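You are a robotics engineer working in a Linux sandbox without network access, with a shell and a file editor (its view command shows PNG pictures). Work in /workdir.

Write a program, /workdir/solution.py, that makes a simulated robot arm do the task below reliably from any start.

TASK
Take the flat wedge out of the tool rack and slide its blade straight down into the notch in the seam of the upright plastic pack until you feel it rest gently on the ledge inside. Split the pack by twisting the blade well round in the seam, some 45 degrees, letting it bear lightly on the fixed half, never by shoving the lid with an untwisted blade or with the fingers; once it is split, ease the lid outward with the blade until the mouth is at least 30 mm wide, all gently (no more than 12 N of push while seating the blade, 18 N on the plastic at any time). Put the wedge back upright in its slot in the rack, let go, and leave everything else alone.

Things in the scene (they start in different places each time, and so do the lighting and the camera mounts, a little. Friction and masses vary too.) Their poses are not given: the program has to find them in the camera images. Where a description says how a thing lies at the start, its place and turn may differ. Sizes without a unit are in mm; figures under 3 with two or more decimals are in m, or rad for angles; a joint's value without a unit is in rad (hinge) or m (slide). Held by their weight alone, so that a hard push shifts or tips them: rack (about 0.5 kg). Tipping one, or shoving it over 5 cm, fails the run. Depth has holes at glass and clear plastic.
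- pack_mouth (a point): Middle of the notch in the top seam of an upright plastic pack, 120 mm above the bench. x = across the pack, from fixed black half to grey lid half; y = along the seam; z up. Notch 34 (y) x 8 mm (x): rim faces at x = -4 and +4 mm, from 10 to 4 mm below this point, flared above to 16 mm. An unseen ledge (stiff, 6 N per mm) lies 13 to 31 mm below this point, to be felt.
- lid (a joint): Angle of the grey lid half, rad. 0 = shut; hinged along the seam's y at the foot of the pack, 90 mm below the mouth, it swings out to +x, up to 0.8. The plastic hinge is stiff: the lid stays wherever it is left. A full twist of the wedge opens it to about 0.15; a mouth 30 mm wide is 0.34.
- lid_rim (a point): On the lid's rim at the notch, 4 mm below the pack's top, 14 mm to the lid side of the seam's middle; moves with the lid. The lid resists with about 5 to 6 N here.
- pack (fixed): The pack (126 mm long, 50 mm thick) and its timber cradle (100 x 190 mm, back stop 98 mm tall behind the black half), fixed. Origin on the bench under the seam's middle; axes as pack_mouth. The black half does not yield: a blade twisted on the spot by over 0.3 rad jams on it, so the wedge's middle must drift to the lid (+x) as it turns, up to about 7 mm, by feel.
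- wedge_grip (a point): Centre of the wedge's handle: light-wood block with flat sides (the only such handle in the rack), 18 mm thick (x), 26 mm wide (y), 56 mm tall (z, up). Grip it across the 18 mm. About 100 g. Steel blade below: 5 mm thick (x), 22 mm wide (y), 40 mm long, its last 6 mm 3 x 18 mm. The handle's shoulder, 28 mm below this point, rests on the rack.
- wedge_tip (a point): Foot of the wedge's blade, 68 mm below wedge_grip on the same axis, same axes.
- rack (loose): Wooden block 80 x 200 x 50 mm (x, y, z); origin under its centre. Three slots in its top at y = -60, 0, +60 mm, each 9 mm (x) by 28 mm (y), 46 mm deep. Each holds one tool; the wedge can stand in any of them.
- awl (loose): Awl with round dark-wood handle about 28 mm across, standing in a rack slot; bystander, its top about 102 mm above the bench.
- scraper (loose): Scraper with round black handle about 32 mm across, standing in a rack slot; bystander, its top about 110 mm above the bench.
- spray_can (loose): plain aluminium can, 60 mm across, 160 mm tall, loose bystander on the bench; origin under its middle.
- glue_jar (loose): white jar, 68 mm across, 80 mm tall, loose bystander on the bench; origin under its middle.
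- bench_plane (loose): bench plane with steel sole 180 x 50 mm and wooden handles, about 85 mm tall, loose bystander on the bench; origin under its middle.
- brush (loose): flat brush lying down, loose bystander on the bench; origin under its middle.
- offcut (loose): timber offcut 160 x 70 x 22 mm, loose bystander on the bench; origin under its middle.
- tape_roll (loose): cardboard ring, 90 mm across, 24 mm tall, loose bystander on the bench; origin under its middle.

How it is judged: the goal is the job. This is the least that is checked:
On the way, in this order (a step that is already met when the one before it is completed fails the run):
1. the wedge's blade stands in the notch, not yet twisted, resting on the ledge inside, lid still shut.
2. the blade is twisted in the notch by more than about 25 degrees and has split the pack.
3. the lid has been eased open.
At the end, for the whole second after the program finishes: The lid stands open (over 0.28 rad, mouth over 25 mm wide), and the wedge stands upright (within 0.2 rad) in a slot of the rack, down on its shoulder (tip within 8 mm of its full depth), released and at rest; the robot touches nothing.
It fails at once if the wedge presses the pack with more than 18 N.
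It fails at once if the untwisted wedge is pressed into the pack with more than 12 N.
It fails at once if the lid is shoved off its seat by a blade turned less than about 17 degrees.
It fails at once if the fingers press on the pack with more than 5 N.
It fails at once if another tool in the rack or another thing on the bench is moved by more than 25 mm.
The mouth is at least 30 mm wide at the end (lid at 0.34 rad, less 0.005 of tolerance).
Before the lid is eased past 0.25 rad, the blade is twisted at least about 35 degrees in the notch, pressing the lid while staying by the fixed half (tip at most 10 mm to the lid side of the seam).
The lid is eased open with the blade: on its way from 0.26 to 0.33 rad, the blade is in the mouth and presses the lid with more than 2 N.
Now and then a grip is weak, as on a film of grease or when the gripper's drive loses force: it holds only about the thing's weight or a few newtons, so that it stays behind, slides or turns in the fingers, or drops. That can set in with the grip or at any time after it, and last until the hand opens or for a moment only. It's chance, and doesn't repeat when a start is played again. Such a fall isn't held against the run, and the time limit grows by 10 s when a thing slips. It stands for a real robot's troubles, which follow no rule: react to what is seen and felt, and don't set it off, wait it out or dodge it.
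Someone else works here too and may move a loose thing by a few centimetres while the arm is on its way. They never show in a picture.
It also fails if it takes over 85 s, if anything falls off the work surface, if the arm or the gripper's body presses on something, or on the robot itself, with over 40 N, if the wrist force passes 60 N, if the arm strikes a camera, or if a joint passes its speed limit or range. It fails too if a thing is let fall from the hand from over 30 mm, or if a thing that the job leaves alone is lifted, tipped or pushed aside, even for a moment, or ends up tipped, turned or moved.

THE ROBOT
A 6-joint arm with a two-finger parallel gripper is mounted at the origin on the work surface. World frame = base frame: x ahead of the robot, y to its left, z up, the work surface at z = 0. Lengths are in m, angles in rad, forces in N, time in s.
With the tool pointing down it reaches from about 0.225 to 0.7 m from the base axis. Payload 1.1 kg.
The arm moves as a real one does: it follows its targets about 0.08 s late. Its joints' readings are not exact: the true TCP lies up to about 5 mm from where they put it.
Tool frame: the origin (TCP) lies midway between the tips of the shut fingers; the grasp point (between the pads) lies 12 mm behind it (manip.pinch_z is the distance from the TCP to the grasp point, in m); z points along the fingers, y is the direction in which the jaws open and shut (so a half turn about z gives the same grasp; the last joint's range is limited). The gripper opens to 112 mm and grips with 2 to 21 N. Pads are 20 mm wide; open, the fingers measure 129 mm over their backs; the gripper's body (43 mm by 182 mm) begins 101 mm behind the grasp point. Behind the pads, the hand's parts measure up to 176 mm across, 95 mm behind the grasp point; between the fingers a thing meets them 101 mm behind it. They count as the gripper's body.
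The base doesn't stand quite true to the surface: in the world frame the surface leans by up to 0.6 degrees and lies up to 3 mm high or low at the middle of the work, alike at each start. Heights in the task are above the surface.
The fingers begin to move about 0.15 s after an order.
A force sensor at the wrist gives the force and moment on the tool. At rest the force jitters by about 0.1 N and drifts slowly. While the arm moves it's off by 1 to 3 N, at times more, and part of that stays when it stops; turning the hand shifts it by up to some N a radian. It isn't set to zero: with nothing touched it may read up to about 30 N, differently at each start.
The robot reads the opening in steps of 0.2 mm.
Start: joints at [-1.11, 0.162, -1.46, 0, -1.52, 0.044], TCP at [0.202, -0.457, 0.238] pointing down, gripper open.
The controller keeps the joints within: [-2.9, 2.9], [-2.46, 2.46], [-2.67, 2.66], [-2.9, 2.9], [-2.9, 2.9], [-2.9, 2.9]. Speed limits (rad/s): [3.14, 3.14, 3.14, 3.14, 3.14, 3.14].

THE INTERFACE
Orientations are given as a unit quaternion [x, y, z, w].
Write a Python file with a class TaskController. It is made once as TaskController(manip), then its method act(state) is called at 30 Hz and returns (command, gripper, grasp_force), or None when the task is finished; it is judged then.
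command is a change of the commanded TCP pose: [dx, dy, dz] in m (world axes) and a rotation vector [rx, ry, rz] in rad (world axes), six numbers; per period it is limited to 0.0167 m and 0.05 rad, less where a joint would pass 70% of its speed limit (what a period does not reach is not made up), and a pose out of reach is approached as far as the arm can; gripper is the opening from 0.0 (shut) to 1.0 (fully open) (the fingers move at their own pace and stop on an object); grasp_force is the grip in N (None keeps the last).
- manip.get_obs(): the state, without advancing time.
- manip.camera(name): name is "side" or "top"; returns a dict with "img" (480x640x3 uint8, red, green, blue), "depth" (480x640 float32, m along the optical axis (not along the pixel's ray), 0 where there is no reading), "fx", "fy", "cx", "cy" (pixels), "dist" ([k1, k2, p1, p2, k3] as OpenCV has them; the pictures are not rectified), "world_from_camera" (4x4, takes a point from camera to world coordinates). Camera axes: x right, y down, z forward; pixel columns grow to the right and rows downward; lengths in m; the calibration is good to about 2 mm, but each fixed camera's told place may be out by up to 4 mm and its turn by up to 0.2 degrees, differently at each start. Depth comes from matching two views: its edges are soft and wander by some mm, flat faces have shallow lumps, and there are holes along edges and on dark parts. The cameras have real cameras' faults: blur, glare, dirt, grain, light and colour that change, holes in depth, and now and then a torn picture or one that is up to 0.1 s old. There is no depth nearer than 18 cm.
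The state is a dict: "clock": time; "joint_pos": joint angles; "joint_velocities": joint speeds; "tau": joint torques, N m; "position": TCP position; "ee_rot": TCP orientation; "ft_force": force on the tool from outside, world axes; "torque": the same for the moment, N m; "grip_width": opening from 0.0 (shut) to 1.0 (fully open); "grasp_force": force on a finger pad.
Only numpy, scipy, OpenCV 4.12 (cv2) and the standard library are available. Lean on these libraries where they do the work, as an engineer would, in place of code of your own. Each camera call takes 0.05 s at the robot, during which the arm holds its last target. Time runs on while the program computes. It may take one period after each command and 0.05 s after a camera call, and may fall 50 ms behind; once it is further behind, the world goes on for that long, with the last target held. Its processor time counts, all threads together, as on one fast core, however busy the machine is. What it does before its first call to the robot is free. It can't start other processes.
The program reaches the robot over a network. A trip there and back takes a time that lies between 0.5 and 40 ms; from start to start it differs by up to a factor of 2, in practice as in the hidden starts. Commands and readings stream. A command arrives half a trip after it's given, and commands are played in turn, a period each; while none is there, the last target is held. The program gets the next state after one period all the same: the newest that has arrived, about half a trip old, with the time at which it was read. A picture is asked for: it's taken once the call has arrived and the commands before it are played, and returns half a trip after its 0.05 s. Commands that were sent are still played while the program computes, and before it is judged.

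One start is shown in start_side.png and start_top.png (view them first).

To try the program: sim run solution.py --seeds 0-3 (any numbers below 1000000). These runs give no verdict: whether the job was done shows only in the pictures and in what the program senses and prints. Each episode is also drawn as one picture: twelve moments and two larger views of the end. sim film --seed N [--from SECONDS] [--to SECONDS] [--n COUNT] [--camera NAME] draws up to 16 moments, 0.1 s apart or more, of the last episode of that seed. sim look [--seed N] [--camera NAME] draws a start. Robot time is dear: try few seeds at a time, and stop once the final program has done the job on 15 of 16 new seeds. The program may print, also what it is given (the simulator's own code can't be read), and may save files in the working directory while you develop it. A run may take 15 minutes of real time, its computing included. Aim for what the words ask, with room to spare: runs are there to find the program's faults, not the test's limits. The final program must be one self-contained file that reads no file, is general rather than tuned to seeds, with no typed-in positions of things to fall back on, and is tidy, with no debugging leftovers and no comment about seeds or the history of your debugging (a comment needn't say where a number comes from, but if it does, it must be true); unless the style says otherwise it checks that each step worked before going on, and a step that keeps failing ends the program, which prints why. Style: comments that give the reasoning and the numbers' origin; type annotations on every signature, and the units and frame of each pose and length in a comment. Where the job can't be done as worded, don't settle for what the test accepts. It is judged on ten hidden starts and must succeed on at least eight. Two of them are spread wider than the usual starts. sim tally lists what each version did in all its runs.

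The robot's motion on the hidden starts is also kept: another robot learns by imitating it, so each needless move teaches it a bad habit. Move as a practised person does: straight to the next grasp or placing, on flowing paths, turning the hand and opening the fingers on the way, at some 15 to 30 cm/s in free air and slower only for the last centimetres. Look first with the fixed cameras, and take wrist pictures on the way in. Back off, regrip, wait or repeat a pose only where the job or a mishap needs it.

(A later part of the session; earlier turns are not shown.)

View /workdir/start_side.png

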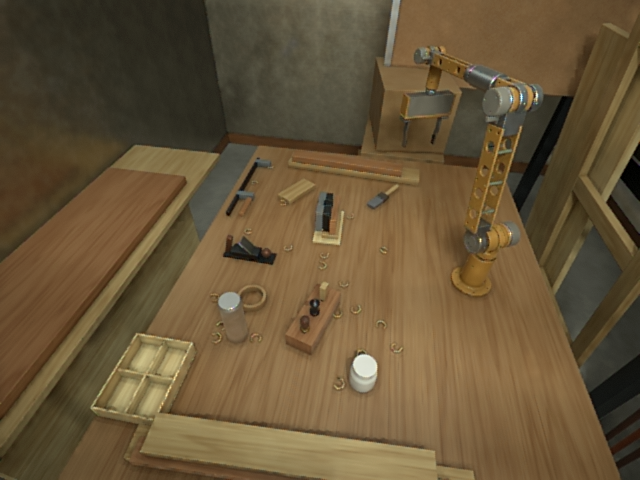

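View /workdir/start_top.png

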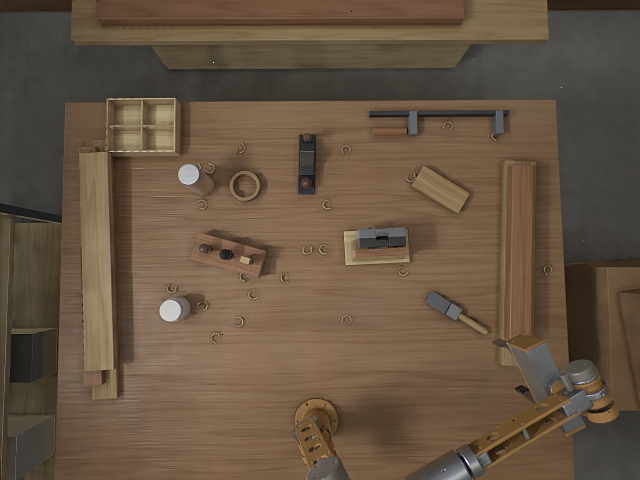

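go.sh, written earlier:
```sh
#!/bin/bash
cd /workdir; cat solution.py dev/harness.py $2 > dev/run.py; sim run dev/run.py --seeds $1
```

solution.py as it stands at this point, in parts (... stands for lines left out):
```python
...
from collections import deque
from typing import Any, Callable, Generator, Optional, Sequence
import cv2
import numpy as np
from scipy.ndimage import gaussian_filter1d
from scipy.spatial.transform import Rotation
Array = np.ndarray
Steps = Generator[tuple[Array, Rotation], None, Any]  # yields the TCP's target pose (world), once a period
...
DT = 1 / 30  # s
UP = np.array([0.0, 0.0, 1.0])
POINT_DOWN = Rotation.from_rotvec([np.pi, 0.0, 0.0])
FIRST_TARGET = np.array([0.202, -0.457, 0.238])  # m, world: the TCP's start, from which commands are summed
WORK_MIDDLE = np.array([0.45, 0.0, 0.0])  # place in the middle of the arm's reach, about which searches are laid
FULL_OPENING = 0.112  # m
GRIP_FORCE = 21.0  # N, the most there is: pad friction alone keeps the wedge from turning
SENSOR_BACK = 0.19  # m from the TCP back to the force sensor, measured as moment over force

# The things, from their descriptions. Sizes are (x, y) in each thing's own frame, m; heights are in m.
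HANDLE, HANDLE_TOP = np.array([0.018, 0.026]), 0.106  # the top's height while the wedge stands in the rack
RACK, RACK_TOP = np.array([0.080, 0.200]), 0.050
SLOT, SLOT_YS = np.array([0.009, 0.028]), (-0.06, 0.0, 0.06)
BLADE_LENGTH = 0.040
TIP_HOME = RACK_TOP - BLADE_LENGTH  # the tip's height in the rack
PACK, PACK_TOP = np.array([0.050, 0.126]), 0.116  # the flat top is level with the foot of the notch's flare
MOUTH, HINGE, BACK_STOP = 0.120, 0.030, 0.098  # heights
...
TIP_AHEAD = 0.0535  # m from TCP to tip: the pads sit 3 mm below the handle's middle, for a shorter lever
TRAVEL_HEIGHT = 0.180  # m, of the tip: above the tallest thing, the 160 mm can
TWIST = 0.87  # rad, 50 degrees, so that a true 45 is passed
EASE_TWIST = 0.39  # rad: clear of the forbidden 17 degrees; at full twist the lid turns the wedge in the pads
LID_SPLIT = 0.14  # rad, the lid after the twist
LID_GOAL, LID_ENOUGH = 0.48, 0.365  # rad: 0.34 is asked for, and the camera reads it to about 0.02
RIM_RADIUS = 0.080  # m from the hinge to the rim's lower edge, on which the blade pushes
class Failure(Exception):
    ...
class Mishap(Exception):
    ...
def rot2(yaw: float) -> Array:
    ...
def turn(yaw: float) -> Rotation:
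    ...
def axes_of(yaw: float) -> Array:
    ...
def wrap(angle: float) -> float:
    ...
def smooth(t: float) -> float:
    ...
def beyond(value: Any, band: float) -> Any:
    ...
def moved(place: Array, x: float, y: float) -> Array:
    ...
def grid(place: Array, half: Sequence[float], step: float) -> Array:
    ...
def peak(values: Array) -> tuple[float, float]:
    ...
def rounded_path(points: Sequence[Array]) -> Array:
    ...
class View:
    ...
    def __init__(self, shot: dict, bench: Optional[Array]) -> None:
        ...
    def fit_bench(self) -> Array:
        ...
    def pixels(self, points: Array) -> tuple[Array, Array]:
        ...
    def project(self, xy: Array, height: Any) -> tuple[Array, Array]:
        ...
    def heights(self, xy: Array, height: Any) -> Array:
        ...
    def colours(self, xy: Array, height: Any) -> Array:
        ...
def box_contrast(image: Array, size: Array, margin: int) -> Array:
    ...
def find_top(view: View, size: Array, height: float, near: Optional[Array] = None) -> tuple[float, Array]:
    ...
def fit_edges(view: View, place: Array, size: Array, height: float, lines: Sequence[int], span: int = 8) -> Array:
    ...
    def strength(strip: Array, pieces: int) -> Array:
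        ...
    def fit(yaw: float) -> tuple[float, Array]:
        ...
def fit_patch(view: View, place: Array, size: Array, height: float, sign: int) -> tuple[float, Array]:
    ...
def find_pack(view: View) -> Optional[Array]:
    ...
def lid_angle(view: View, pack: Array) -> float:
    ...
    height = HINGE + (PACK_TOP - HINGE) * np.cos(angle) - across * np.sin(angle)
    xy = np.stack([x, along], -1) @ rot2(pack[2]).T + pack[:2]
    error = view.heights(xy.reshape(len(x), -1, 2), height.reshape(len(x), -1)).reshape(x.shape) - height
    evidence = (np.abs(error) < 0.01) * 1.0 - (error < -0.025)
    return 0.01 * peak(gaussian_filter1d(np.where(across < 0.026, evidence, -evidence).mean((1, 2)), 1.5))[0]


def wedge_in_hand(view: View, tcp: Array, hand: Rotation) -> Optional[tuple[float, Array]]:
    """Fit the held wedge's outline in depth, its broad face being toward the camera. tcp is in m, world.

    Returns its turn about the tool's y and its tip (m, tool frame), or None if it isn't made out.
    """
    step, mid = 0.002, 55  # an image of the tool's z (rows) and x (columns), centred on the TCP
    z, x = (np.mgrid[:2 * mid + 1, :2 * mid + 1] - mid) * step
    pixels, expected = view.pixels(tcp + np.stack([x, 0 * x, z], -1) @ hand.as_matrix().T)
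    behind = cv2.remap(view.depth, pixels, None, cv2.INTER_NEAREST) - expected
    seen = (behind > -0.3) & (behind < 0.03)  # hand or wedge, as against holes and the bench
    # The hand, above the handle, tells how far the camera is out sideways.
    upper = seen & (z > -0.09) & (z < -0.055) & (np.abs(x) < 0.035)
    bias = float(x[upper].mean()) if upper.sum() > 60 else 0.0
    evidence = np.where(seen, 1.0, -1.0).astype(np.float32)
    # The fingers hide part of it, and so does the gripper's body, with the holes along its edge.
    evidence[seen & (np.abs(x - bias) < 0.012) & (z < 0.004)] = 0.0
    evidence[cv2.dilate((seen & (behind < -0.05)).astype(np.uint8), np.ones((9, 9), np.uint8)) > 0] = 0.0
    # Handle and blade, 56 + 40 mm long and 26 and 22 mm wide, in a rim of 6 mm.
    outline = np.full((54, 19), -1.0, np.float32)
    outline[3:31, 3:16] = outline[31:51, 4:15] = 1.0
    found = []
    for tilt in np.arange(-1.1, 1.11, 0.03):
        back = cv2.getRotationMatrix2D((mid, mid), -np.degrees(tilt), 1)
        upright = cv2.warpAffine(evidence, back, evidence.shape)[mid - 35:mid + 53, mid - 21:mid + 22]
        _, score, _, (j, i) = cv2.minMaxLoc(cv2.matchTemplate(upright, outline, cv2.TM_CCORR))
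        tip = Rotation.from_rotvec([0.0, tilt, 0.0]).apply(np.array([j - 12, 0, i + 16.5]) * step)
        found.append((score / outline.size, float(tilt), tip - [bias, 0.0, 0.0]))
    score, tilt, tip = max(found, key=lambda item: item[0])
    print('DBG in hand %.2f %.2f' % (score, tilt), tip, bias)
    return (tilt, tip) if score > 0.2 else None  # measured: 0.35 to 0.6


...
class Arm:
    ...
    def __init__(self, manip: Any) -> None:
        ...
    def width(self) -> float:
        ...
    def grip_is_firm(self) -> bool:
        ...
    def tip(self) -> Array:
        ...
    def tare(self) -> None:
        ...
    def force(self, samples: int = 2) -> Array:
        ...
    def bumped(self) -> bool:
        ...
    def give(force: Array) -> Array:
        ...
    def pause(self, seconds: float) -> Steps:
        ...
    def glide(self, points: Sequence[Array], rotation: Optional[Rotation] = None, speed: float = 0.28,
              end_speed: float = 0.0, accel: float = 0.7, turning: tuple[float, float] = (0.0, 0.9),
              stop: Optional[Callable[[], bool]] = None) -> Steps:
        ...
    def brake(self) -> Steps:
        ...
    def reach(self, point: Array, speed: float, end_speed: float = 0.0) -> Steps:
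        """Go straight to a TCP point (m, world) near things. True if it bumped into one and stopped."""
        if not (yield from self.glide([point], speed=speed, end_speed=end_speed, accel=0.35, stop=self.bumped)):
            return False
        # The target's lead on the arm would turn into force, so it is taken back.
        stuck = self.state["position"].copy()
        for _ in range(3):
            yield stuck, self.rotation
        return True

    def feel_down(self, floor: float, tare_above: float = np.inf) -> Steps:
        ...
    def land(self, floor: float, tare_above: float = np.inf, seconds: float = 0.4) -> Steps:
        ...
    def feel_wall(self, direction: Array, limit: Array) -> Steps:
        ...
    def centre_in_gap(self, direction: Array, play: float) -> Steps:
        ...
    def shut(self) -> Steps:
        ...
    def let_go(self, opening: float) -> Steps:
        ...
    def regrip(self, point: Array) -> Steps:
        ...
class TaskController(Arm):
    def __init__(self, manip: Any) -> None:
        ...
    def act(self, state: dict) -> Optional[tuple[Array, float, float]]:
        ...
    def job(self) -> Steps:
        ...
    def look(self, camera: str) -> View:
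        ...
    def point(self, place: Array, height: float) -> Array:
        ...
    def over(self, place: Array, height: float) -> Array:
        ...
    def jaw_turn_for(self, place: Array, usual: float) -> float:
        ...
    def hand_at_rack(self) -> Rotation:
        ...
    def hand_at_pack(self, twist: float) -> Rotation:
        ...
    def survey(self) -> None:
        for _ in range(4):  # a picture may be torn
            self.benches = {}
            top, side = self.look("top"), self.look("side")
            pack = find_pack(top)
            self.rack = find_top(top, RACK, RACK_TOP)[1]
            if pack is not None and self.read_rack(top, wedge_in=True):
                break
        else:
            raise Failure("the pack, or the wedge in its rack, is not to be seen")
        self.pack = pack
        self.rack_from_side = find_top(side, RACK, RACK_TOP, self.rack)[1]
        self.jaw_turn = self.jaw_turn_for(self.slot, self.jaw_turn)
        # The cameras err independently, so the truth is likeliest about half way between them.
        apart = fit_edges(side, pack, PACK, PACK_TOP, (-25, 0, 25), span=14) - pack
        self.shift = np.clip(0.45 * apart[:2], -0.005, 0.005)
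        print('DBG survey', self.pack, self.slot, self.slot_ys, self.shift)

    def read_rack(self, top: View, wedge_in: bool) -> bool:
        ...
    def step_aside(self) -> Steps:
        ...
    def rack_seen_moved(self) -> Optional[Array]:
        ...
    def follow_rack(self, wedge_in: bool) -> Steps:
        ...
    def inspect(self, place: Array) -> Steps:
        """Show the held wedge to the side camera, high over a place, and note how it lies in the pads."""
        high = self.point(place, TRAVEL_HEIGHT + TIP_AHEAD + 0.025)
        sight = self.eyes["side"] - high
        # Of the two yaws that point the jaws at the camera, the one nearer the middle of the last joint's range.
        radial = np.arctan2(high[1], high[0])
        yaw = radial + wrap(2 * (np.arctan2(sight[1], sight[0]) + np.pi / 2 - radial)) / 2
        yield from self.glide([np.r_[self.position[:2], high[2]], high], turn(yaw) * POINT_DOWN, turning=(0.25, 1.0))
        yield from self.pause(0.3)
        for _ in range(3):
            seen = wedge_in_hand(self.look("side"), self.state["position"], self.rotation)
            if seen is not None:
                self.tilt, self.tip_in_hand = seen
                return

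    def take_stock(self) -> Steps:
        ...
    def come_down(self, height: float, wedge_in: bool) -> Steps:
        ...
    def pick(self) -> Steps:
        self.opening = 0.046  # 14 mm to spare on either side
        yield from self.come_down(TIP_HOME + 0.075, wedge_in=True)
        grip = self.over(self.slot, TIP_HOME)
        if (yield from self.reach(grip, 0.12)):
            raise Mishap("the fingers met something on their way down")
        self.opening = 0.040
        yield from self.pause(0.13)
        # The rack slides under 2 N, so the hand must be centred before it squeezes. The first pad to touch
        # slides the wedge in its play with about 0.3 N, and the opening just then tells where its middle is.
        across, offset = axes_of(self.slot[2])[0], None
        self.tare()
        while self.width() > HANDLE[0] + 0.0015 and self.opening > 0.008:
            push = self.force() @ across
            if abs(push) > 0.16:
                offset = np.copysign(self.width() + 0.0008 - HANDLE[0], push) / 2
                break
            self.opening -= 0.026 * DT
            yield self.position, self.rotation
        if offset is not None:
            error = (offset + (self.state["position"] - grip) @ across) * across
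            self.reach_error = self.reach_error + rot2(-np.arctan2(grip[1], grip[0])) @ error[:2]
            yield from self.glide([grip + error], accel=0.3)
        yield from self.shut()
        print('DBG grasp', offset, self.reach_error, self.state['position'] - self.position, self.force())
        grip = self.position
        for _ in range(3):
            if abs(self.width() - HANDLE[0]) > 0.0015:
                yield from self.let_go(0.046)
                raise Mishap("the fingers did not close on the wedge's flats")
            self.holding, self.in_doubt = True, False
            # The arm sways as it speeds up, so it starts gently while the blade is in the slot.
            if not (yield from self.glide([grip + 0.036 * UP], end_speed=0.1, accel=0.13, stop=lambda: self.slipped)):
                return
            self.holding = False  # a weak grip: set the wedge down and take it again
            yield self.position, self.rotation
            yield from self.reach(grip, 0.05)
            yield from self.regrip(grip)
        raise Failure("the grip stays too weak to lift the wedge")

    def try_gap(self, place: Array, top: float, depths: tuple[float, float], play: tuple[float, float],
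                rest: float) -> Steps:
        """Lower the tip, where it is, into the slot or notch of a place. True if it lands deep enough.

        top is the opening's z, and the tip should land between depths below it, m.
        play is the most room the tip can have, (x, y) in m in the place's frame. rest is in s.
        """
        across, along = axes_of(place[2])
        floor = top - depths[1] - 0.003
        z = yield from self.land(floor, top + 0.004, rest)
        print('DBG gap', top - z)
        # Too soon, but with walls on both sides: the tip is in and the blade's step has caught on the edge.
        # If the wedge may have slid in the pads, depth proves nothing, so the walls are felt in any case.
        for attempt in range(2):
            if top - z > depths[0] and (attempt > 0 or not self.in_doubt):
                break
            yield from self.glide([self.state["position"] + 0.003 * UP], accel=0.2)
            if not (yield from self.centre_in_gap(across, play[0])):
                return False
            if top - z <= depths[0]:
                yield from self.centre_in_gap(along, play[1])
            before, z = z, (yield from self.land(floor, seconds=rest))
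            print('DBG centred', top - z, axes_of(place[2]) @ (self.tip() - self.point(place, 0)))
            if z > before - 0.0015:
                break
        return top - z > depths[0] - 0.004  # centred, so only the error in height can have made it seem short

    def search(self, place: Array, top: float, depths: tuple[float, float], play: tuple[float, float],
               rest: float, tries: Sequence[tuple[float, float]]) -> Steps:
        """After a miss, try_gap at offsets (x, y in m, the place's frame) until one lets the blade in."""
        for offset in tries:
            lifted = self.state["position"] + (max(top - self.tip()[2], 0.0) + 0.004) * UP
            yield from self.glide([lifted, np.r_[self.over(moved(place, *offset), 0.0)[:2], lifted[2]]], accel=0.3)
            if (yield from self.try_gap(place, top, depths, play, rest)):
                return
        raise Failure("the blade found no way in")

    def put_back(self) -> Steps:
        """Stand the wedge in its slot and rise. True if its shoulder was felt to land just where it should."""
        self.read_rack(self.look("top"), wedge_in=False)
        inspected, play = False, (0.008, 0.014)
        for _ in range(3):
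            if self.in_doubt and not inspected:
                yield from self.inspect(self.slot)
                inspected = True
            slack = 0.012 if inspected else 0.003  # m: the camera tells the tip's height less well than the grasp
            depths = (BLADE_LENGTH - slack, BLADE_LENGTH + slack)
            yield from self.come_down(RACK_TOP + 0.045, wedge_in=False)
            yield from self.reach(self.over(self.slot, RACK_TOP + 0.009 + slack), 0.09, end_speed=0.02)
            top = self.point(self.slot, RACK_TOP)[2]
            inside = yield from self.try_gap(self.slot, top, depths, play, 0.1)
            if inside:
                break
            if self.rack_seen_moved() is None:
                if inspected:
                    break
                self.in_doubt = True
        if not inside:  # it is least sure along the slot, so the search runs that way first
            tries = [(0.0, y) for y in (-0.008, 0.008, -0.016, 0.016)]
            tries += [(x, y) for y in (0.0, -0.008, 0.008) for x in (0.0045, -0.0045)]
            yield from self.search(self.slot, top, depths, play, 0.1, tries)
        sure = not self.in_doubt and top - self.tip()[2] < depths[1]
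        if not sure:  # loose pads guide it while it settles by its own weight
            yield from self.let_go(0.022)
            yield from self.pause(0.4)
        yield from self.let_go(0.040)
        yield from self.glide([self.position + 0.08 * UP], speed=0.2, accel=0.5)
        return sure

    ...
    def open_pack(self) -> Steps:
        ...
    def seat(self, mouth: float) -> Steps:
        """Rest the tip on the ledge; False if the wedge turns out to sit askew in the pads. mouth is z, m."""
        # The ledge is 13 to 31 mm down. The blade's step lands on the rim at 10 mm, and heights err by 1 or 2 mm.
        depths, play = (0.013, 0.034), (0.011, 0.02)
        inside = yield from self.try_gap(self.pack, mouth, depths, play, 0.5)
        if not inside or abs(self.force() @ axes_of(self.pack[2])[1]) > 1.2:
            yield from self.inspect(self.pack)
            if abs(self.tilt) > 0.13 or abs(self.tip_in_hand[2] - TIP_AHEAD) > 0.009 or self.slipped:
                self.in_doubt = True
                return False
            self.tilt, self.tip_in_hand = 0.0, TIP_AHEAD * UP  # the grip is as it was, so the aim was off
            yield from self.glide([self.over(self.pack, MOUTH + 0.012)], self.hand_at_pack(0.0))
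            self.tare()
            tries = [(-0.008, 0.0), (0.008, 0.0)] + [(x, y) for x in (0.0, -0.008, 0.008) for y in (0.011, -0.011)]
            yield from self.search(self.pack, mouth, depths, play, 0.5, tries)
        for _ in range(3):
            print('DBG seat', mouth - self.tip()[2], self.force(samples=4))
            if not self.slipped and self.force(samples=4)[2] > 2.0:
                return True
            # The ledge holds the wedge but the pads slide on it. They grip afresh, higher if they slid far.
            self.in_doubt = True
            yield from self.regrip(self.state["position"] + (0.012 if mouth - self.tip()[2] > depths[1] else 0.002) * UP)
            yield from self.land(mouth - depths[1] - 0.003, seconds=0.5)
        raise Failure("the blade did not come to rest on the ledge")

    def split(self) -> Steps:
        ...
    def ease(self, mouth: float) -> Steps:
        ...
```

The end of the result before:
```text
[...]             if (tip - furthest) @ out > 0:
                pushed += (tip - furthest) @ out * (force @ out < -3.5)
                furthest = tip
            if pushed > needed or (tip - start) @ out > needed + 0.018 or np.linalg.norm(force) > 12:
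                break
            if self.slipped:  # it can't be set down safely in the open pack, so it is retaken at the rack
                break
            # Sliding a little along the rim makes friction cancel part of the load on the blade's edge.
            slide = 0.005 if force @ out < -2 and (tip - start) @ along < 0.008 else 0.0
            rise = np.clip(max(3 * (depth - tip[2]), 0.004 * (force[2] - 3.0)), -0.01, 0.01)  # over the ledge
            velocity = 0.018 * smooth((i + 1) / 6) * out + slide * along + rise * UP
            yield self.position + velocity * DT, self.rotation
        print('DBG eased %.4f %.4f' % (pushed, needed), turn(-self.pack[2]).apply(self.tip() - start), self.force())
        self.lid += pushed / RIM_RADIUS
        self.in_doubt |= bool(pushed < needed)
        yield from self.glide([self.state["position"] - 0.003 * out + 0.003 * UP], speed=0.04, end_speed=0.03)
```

```bash
cd /workdir; cat > dev/a4.py <<'E'
import sys,pickle;sys.path.insert(0,'/workdir')
import numpy as np,cv2,io,contextlib;np.set_printoptions(suppress=True,precision=1,linewidth=220,floatmode='fixed')
import solution as S
ims=[]
for r in (3,4,5,6,7,8,9,16,17,18,19,20,27,28,29,30,31):
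    L,P=pickle.load(open(f'data/r{r}.pkl','rb'))
    v0=S.View(P[0][2],None);s0=S.View(P[1][2],None);v=S.View(P[-2][2],v0.bench)
    p=L[-1]['cp'];x=S.Rotation.from_quat(L[-1]['cq']).apply([1,0,0]);yaw=np.arctan2(x[1],x[0])
    bz=(v0.bench+s0.bench)/2@np.r_[p[:2],1];h=p[2]-bz+.18
    pl=np.r_[p[:2],yaw]
    hs=[np.nanmedian(v.heights(S.grid(S.moved(pl,0,y),(.008,.008),.002),h))-(p[2]-bz) for y in(-.075,.075)]
    ims.append(np.clip(np.exp(v.colours(S.grid(pl,(.045,.115),.0005),h))[...,::-1],0,255).astype(np.uint8));cv2.rectangle(ims[-1],(230-182,90-43),(230+182,90+43),(0,0,255))
    print(r,np.array(hs)*1e3)
cv2.imwrite('pics/o.png',np.vstack([np.hstack(ims[i*4:i*4+4]) for i in range(4)]))
for r in (13,14,15,21,32):
  L,P=pickle.load(open(f'data/r{r}.pkl','rb'))
  for n,st,c in P[3:-2]:
    if n=='side' and st['position'][2]>.25:
        view=S.View(c,np.zeros(3));tcp=st['position'];hand=S.Rotation.from_quat(st['ee_rot'])
        with contextlib.redirect_stdout(io.StringIO()): t,tip=S.wedge_in_hand(view,tcp,hand)
        z,x=(np.mgrid[:111,:111]-55)*.002
        px,e=view.pixels(tcp+np.stack([x,0*x,z],-1)@hand.as_matrix().T);b=cv2.remap(view.depth,px,None,0)-e
        rows=((b>-.3)&(b<-.06))[:,45:66].mean(1)
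        edge=-.111+rows.sum()*.002;last=z[np.nonzero(rows>.5)[0][-1],0]
        eye=hand.inv().apply(view.eye-tcp);pred=-.1125+(-.1125-eye[2])*.091/(abs(eye[1])-.091)
        print(r,'tip',tip*1e3,'%.2f'%t,np.array([edge,last,pred,last-pred])*1e3)
E
python3 dev/a4.py
```

View /workdir/pics/o.png

```text
3 [338.2 190.6]
4 [187.8 184.0]
5 [191.8 191.0]
6 [198.8 189.9]
7 [195.3 191.8]
8 [192.5 332.4]
9 [192.0 189.8]
16 [191.6 187.5]
17 [328.5 192.4]
18 [189.8 191.4]
19 [188.5 186.3]
20 [196.7 188.6]
27 [318.5 192.5]
28 [197.8 189.0]
29 [188.5 186.6]
30 [324.1 190.5]
31 [297.5 189.4]
13 tip [ 6.0  0.0 53.0] 0.01 [-70.4 -70.0 -61.5  -8.5]
13 tip [ 3.8  0.0 57.0] 0.01 [-65.1 -64.0 -61.5  -2.5]
13 tip [20.5  0.0 50.5] 0.34 [-68.2 -68.0 -61.7  -6.3]
13 tip [23.6  0.0 49.8] 0.37 [-66.0 -64.0 -61.7  -2.3]
13 tip [-17.5   0.0  66.7] -0.26 [-64.7 -64.0 -61.4  -2.6]
13 tip [-18.6   0.0  68.7] -0.23 [-66.6 -64.0 -61.4  -2.6]
14 tip [40.1  0.0 52.5] 0.64 [-33.4 -36.0 -26.1  -9.9]
14 tip [33.1  0.0 48.0] 0.52 [-65.5 -58.0 -51.5  -6.5]
15 tip [-0.3  0.0 55.1] -0.08 [-19.3 -20.0 -11.4  -8.6]
21 tip [-2.6  0.0 58.9] -0.11 [-70.7 -70.0 -65.3  -4.7]
32 tip [11.3  0.0 68.6] 0.07 [-26.7 -26.0 -24.3  -1.7]
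32 tip [11.7  0.0 60.4] 0.07 [-67.2 -64.0 -64.1   0.1]
32 tip [ 8.5  0.0 66.9] 0.01 [-25.8 -26.0 -24.3  -1.7]
32 tip [ 5.8  0.0 58.9] 0.01 [-70.0 -68.0 -64.1  -3.9]
32 tip [13.1  0.0 62.2] 0.13 [-25.3 -24.0 -24.2   0.2]
32 tip [ 9.3  0.0 54.7] 0.04 [-69.9 -66.0 -64.1  -1.9]
```

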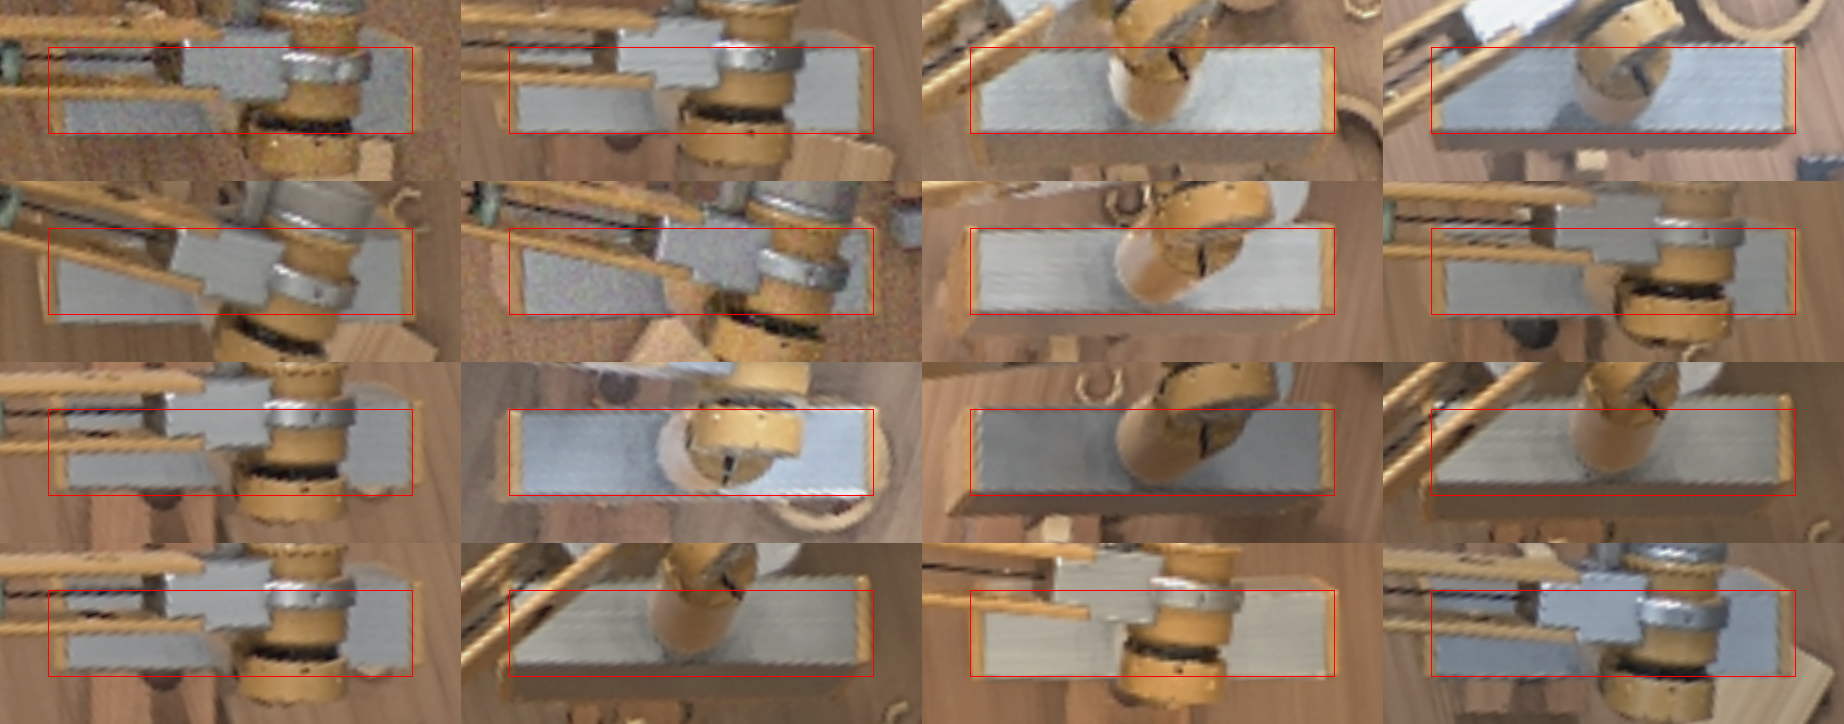

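```bash
cd /workdir; cat > dev/a5.py <<'E'
import sys,pickle;sys.path.insert(0,'/workdir')
import numpy as np,cv2,io,contextlib;np.set_printoptions(suppress=True,precision=1,linewidth=220,floatmode='fixed')
import solution as S
from scipy.ndimage import gaussian_filter1d as g1
def body(v,pl,h):
    xy=S.grid(pl,(.04,.085),.001);c=v.colours(xy,h);H=v.heights(xy,h)
    hid=cv2.dilate((H>h+.025).astype(np.uint8),np.ones((9,9),np.uint8))>0
    hid[:,50:121]=True
    G=np.linalg.norm(g1(g1(c,1.5,axis=0,order=1),3,axis=1),axis=2)
    s=(np.sqrt(G)*~hid).sum(1)/((~hid).sum(1)+15)
    k=np.arange(-12,13);sc=s[40-22+k]+s[40+22+k]
    return S.peak(sc)[0]-12
out=[]
for r in (3,4,5,6,7,8,9,16,17,18,19,20,27,28,29,30,31):
    L,P=pickle.load(open(f'data/r{r}.pkl','rb'))
    v0=S.View(P[0][2],None);s0=S.View(P[1][2],None);v=S.View(P[-2][2],v0.bench)
    pack=S.find_pack(v0);ps=S.fit_edges(s0,pack,S.PACK,.116,(-25,0,25),14)
    rack=S.fit_edges(v0,S.find_top(v0,S.RACK,.05)[1],S.RACK,.05,(-40,40))
    w=max((S.fit_patch(v0,S.moved(rack,0,y),S.HANDLE,.106,1) for y in S.SLOT_YS),key=lambda a:a[0])[1]
    gp=[l for l in L if l['grasp_force']>15][0]['position'];ay=S.axes_of(w[2])[1]
    used=(gp[:2]-w[:2])@ay[:2]*1e3
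    sp=[l for l in L if l['tag'].endswith('split')];d=S.axes_of(pack[2])@(sp[-1]['position']-sp[0]['position'])*1e3
    e=(6-d[0])/.75   # hand's y minus wedge's y
    p=L[-1]['cp'];x=S.Rotation.from_quat(L[-1]['cq']).apply([1,0,0]);yaw=np.arctan2(x[1],x[0]);bz=(v0.bench+s0.bench)/2@np.r_[p[:2],1]
    b=[used-body(v,np.r_[p[:2],yaw],p[2]-bz+hh) for hh in(.18,.188)]
    out.append([np.sign(w[1]),used,(ps-pack)[1]*1e3,e,*b]);print(r,np.array(out[-1]),d)
o=np.array(out);print(o.mean(0),o.std(0));np.set_printoptions(precision=2);print(np.corrcoef(o.T))
E
python3 dev/a5.py
```

```text
3 [-1.0  1.4  3.5  6.3  1.4  3.1] [1.3 0.7]
4 [-1.0  0.6  1.4  5.3  1.9  3.2] [ 2.0 -1.8]
5 [1.0 3.0 7.8 1.7 3.8 1.8] [4.7 2.4]
6 [ 1.0  0.1 -0.4  1.6  1.8  0.4] [4.8 2.3]
7 [-1.0  0.2 -0.7  2.6 -3.9 -1.3] [4.0 1.5]
8 [-1.0  2.2  4.1  4.9  2.3  4.3] [2.3 0.3]
9 [1.0 3.6 8.7 6.2 5.5 4.0] [1.3 0.0]
16 [-1.0  2.1  5.3  7.4  1.0  2.3] [ 0.4 -0.8]
17 [-1.0 -0.7  1.0 14.9  4.1  5.4] [-5.2 -1.7]
18 [1.0 2.7 7.7 5.3 2.8 2.4] [ 2.0 -1.2]
19 [ 1.0 -0.9 -1.6  3.7  1.4 -0.1] [ 3.2 -0.7]
20 [1.0 3.4 8.2 6.9 9.9 7.6] [ 0.8 -0.6]
27 [-1.0 -0.7  1.0 12.1  4.1  5.5] [-3.1  0.1]
28 [1.0 3.1 8.2 8.0 9.7 7.4] [-0.0  0.1]
29 [-1.0  1.5  3.7  5.0  1.1  2.2] [ 2.2 -0.3]
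30 [-1.0  2.0  3.6  7.7  2.2  4.0] [0.2 0.5]
31 [ 1.0  1.6  5.1 -2.7  3.1  0.8] [8.0 3.5]
[-0.1  1.5  3.9  5.7  3.1  3.1] [1.0 1.4 3.3 3.9 3.1 2.4]
[[ 1.00  0.39  0.44 -0.45  0.51 -0.03]
 [ 0.39  1.00  0.95 -0.19  0.51  0.37]
 [ 0.44  0.95  1.00 -0.05  0.65  0.49]
 [-0.45 -0.19 -0.05  1.00  0.31  0.68]
 [ 0.51  0.51  0.65  0.31  1.00  0.83]
 [-0.03  0.37  0.49  0.68  0.83  1.00]]
```

```bash
cd /workdir; python3 - <<'E'
s=open('solution.py').read()
def rep(a,b,n=1):
    global s
    assert s.count(a)==n,(a,s.count(a))
    s=s.replace(a,b)
def span(a,b,new):
    global s
    i=s.index(a);j=s.index(b,i) if b else len(s)
    s=s[:i]+new+s[j:]
rep("SENSOR_BACK = 0.19 ","BODY_TOP = 0.188  # m from the TCP back to the far face of the gripper's body, measured in depth pictures\nSENSOR_BACK = 0.19 ")
rep("def wedge_in_hand(",'''def body_offset(view: View, place: Array, height: float) -> float:
    """How far (m, up to 12 mm) along its y the gripper's body is seen off a place; its long sides lie along x."""
    xy = grid(place, (0.085, 0.040), 0.001)
    clear = cv2.dilate((view.heights(xy, height) > height + 0.025).astype(np.uint8), np.ones((9, 9), np.uint8)) == 0
    clear[50:121] = False  # the wrist hides the middle, and the forearm may hide more
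    edges = gaussian_filter1d(gaussian_filter1d(view.colours(xy, height), 1.5, axis=1, order=1), 3, axis=0)
    strength = (np.sqrt(np.linalg.norm(edges, axis=2)) * clear).sum(0) / (clear.sum(0) + 15)
    shifts = 40 + np.arange(-12, 13)
    return (peak(strength[shifts - 22] + strength[shifts + 22])[0] - 12) * 1e-3  # the body is 43 mm thick


def wedge_in_hand(''')
span("        # The cameras err independently","        print('DBG survey'",'''        # The cameras err independently, so the truth is likeliest about half way between them. That holds
        # across the side camera's line of sight; along it, that camera was measured to be of no help.
        apart = fit_edges(side, pack, PACK, PACK_TOP, (-25, 0, 25), span=14) - pack
        sideways = side.axes[:2, 0]
        self.shift = np.clip(0.45 * apart[:2] @ sideways, -0.005, 0.005) * sideways
''')
span("    def pick(","        grip = self.position\n",'''    def close_on_handle(self) -> Steps:
        """Centre the hand on the handle while the fingers close, and keep the errors found for later aiming."""
        across, along = axes_of(self.slot[2])
        self.opening = 0.040
        yield from self.pause(0.07)
        # Along the slot by sight: the top camera sees where the hand really is.
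        height = TIP_HOME + TIP_AHEAD + BODY_TOP
        seen = body_offset(self.look("top"), np.r_[self.position[:2], self.slot[2]], height)
        off = (self.position[:2] - self.slot[:2]) @ along[:2] + seen
        self.shift = self.shift - np.clip(beyond(off, 0.0005), -0.007, 0.007) * along[:2]
        # Across it by feel, as the rack slides under 2 N. The first pad to touch moves the wedge in its play
        # with about 0.3 N, and the opening just then tells where the handle's middle is.
        grip = self.over(self.slot, TIP_HOME)
        yield self.position, self.rotation
        self.tare()
        while self.width() > HANDLE[0] + 0.0015 and self.opening > 0.008:
            push = self.force() @ across
            if abs(push) > 0.16:
                gap = self.width() + 0.0008 - HANDLE[0]  # the touch is noticed a period late
                error = (np.copysign(gap / 2, push) + (self.state["position"] - grip) @ across) * across
                self.reach_error = self.reach_error + rot2(-np.arctan2(grip[1], grip[0])) @ error[:2]
                yield from self.glide([grip + error], accel=0.3)
                break
            self.opening -= 0.026 * DT
            yield self.position + np.clip(grip - self.position, -0.02 * DT, 0.02 * DT), self.rotation
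        yield from self.shut()
        print('DBG grasp %.4f' % off, self.reach_error, self.state['position'] - self.position, self.force())

    def pick(self) -> Steps:
        """Take the wedge and draw it most of the way out of its slot."""
        self.opening = 0.046  # 14 mm to spare on either side
        yield from self.come_down(TIP_HOME + 0.075, wedge_in=True)
        if (yield from self.reach(self.over(self.slot, TIP_HOME), 0.12)):
            raise Mishap("the fingers met something on their way down")
        yield from self.close_on_handle()
''')
rep("        return top - z > depths[0] - 0.004  # centred, so only the error in height can have made it seem short\n",
"""        # Centred, it may seem a little short through the error in height. Much short, it has shifted in the pads.
        landed = bool(top - z > depths[0] - 0.004)
        self.in_doubt |= not landed
        return landed
""")
span("    def search(","    def put_back",'''    def search(self, place: Array, top: float, depths: tuple[float, float], play: tuple[float, float],
               rest: float, tries: Sequence[tuple[float, float]]) -> Steps:
        """After a miss, try_gap at offsets (x, y in m, the place's frame). True once one lets the blade in."""
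        doubted = self.in_doubt
        for offset in tries:
            lifted = self.state["position"] + (max(top - self.tip()[2], 0.0) + 0.004) * UP
            yield from self.glide([lifted, np.r_[self.over(moved(place, *offset), 0.0)[:2], lifted[2]]], accel=0.3)
            if (yield from self.try_gap(place, top, depths, play, rest)):
                return True
            if self.in_doubt and not doubted:  # the grip is at fault, not the aim
                break
        return False

''')
rep("            yield from self.search(self.slot, top, depths, play, 0.1, tries)\n","""            if not (yield from self.search(self.slot, top, depths, play, 0.1, tries)):
                raise Failure("the blade found no way into the slot")
""")
span("        depths, play = (0.013, 0.034)","        for _ in range(3):\n            print('DBG seat'",'''        depths = (0.013, 0.034)
        notch = (self.pack, mouth, depths, (0.011, 0.02), 0.5)
        inside = yield from self.try_gap(*notch)
        if not inside and not self.in_doubt:  # the aim has least room across the seam
            inside = yield from self.search(*notch, [(-0.007, 0.0), (0.007, 0.0)])
        if inside and abs(self.force() @ axes_of(self.pack[2])[1]) > 1.2:
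            inside = False  # leaning on the notch's end, as a tilted blade does
        if not inside and not self.in_doubt:
            yield from self.inspect(self.pack)
            # Beyond what the camera was measured to err by: 0.13 rad and 15 mm.
            self.in_doubt |= bool(abs(self.tilt) > 0.17 or abs(self.tip_in_hand[2] - TIP_AHEAD) > 0.018)
            if not self.in_doubt:
                self.tilt, self.tip_in_hand = 0.0, TIP_AHEAD * UP
                yield from self.glide([self.over(self.pack, MOUTH + 0.012)], self.hand_at_pack(0.0))
                self.tare()
                tries = [(x, y) for x in (0.0, -0.008, 0.008) for y in (0.009, -0.009)] + [(-0.014, 0), (0.014, 0)]
                inside = yield from self.search(*notch, tries)
        if not inside:
            if self.in_doubt:
                return False
            raise Failure("the blade found no way into the notch")
''')
open('solution.py','w').write(s)
E
(dev/go.sh 28-28; dev/go.sh 21-21; dev/go.sh 30-33 )| grep -v -e drawn -e read_rack -e printed -e 'DBG side'; sed -i 's/^for r in (3.*/for r in range(33,39):/' dev/a5.py; python3 dev/a5.py | head -6
```

```text
seed 28: ran (24.03 s)
  peaks (forces smoothed over 0.04 s; joint_speed as a share of its limit): {'wrist_N': 7.83, 'joint_speed': 0.39}
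    DBG survey [ 0.5256  0.2133 -0.3241] [ 0.5181 -0.2353  0.3262] (-0.06,) [-0.0001 -0.    ]
    DBG grasp 0.0049 [0.0013 0.0012] [-0.0009 -0.0004  0.0005] [-0.1    -0.007   0.5141]
    DBG gap 0.030442779741119697
    DBG seat 0.030442779741119697 [-0.0765  0.1247  3.2508]
    DBG split 0.011505994414388427 [-1.66   -1.5424  1.0532]
    DBG eased 0.0272 0.0272 [ 0.0283  0.0064 -0.0003] [-6.9879  1.3045 -1.4929]
    DBG gap 0.039505990438607516
    DBG lid 0.4630261618031111
    log 33 end 22.6
1 run
seed 21: ran (23.47 s)
  peaks (forces smoothed over 0.04 s; joint_speed as a share of its limit): {'wrist_N': 7.52, 'joint_speed': 0.38}
    DBG survey [ 0.5988  0.2025 -0.2886] [ 0.5853 -0.1825 -0.2699] (0.06,) [-0.0039 -0.0007]
    DBG grasp 0.0047 [0.0054 0.0002] [-0.0013  0.0002  0.0004] [-0.1904 -0.0182 -0.245 ]
    DBG gap 0.025734250390326438
    DBG seat 0.025734250390326438 [-0.0544  0.0244  2.9523]
    DBG split 0.008392772584030452 [-0.1172  0.1274 -0.8709]
    DBG eased 0.0273 0.0272 [0.0288 0.0097 0.0012] [-6.5522  1.4846  0.3214]
    DBG gap 0.039584110034658754
    DBG lid 0.4431695256652005
    log 34 end 22.0
1 run
seed 30: ran (23.34 s, 0.06 s of it while the program computed)
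  peaks (forces smoothed over 0.04 s; joint_speed as a share of its limit): {'wrist_N': 7.63, 'joint_speed': 0.41}
    DBG survey [0.4918 0.1457 0.0587] [ 0.6388 -0.2564 -0.2705] (-0.06,) [0.0038 0.0006]
    DBG grasp 0.0007 [0.0024 0.0003] [-0.0015  0.0005  0.0005] [0.0674 0.1679 2.3232]
    DBG gap 0.015079263934976259
    DBG seat 0.015079263934976259 [0.0248 0.0701 3.1472]
    DBG split 0.006857987995937539 [-0.3027  0.1314 -0.7093]
    DBG eased 0.0284 0.0272 [ 0.0302  0.0076 -0.0103] [-6.4594 -0.0961  1.2608]
    DBG gap 0.03950694506885043
    DBG lid 0.4635816791658312
    log 35 end 21.9
seed 31: ran (24.25 s, 0.07 s of it while the program computed)
  peaks (forces smoothed over 0.04 s; joint_speed as a share of its limit): {'wrist_N': 7.51, 'joint_speed': 0.4}
    DBG survey [ 0.5428 -0.2344 -0.0264] [ 0.6385  0.1658 -0.2378] (0.06,) [-0.0025 -0.0003]
    DBG grasp 0.0026 [ 0.0026 -0.0014] [-0.0014 -0.0008  0.0006] [ 0.0023 -0.0015 -0.5999]
    DBG gap 0.015732316189055323
    DBG seat 0.015732316189055323 [0.0621 0.1496 3.0634]
    DBG split 0.004475333564957306 [-0.0136  0.2945 -0.0646]
    DBG eased 0.0280 0.0272 [ 0.0306  0.0055 -0.0102] [-6.6022 -0.1445  0.4879]
    DBG gap 0.039553424418290836
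    DBG lid 0.44937812702715635
    log 38 end 22.8
seed 32: ran (23.92 s, 0.07 s of it while the program computed)
  peaks (forces smoothed over 0.04 s; joint_speed as a share of its limit): {'wrist_N': 7.73, 'joint_speed': 0.39}
    DBG survey [ 0.5394 -0.1256 -0.121 ] [0.5848 0.1883 0.124 ] (0.06,) [0.0006 0.0001]
    DBG grasp 0.0052 [ 0.0022 -0.0004] [-0.0014 -0.0013  0.0004] [ 0.0156  0.0454 -1.2464]
    DBG gap 0.026841475484474464
    DBG seat 0.026841475484474464 [0.1732 0.0909 3.497 ]
    DBG split 0.008553496667446477 [-0.2983 -0.1314 -0.2194]
    DBG eased 0.0284 0.0272 [0.0293 0.007  0.0009] [-6.2591  0.3708  1.2893]
    DBG gap 0.03983630682462935
    DBG lid 0.4613824602419899
    log 36 end 22.4
seed 33: ran (23.96 s, 0.06 s of it while the program computed)
  peaks (forces smoothed over 0.04 s; joint_speed as a share of its limit): {'wrist_N': 7.35, 'joint_speed': 0.41}
    DBG survey [ 0.5879 -0.1929 -0.1711] [0.5568 0.152  0.0243] (-0.06,) [-0.001  -0.0002]
    DBG grasp 0.0004 [ 0.0056 -0.0014] [-0.0019 -0.0006  0.    ] [-0.0124  0.0105  0.055 ]
    DBG gap 0.023494590701945678
    DBG seat 0.023494590701945678 [-0.0126  0.0983  3.035 ]
    DBG split 0.004683893973327609 [-0.0322 -0.2629 -0.4457]
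    DBG eased 0.0274 0.0272 [ 0.0292  0.0068 -0.0015] [-6.037   0.7505  0.8785]
    DBG gap 0.03995896111926673
    DBG lid 0.4528048202948687
    log 37 end 22.5
4 run
33 [-1.0 -4.5  3.6  3.1 -1.7  0.5] [ 3.7 -1.9]
34 [-1.0 -6.0  1.0  7.0 -1.1  0.4] [ 0.7 -0.4]
35 [-1.0  1.6  5.5  4.7 -0.1  1.8] [2.5 2.5]
36 [ 1.0 -5.7  2.0  2.1  1.6  0.1] [4.4 0.3]
37 [ 1.0 -0.7 -3.0  2.9  1.5  0.2] [3.8 0.1]
38 [ 1.0 -3.5 10.8  1.4  2.8  0.8] [5.0 1.8]
```

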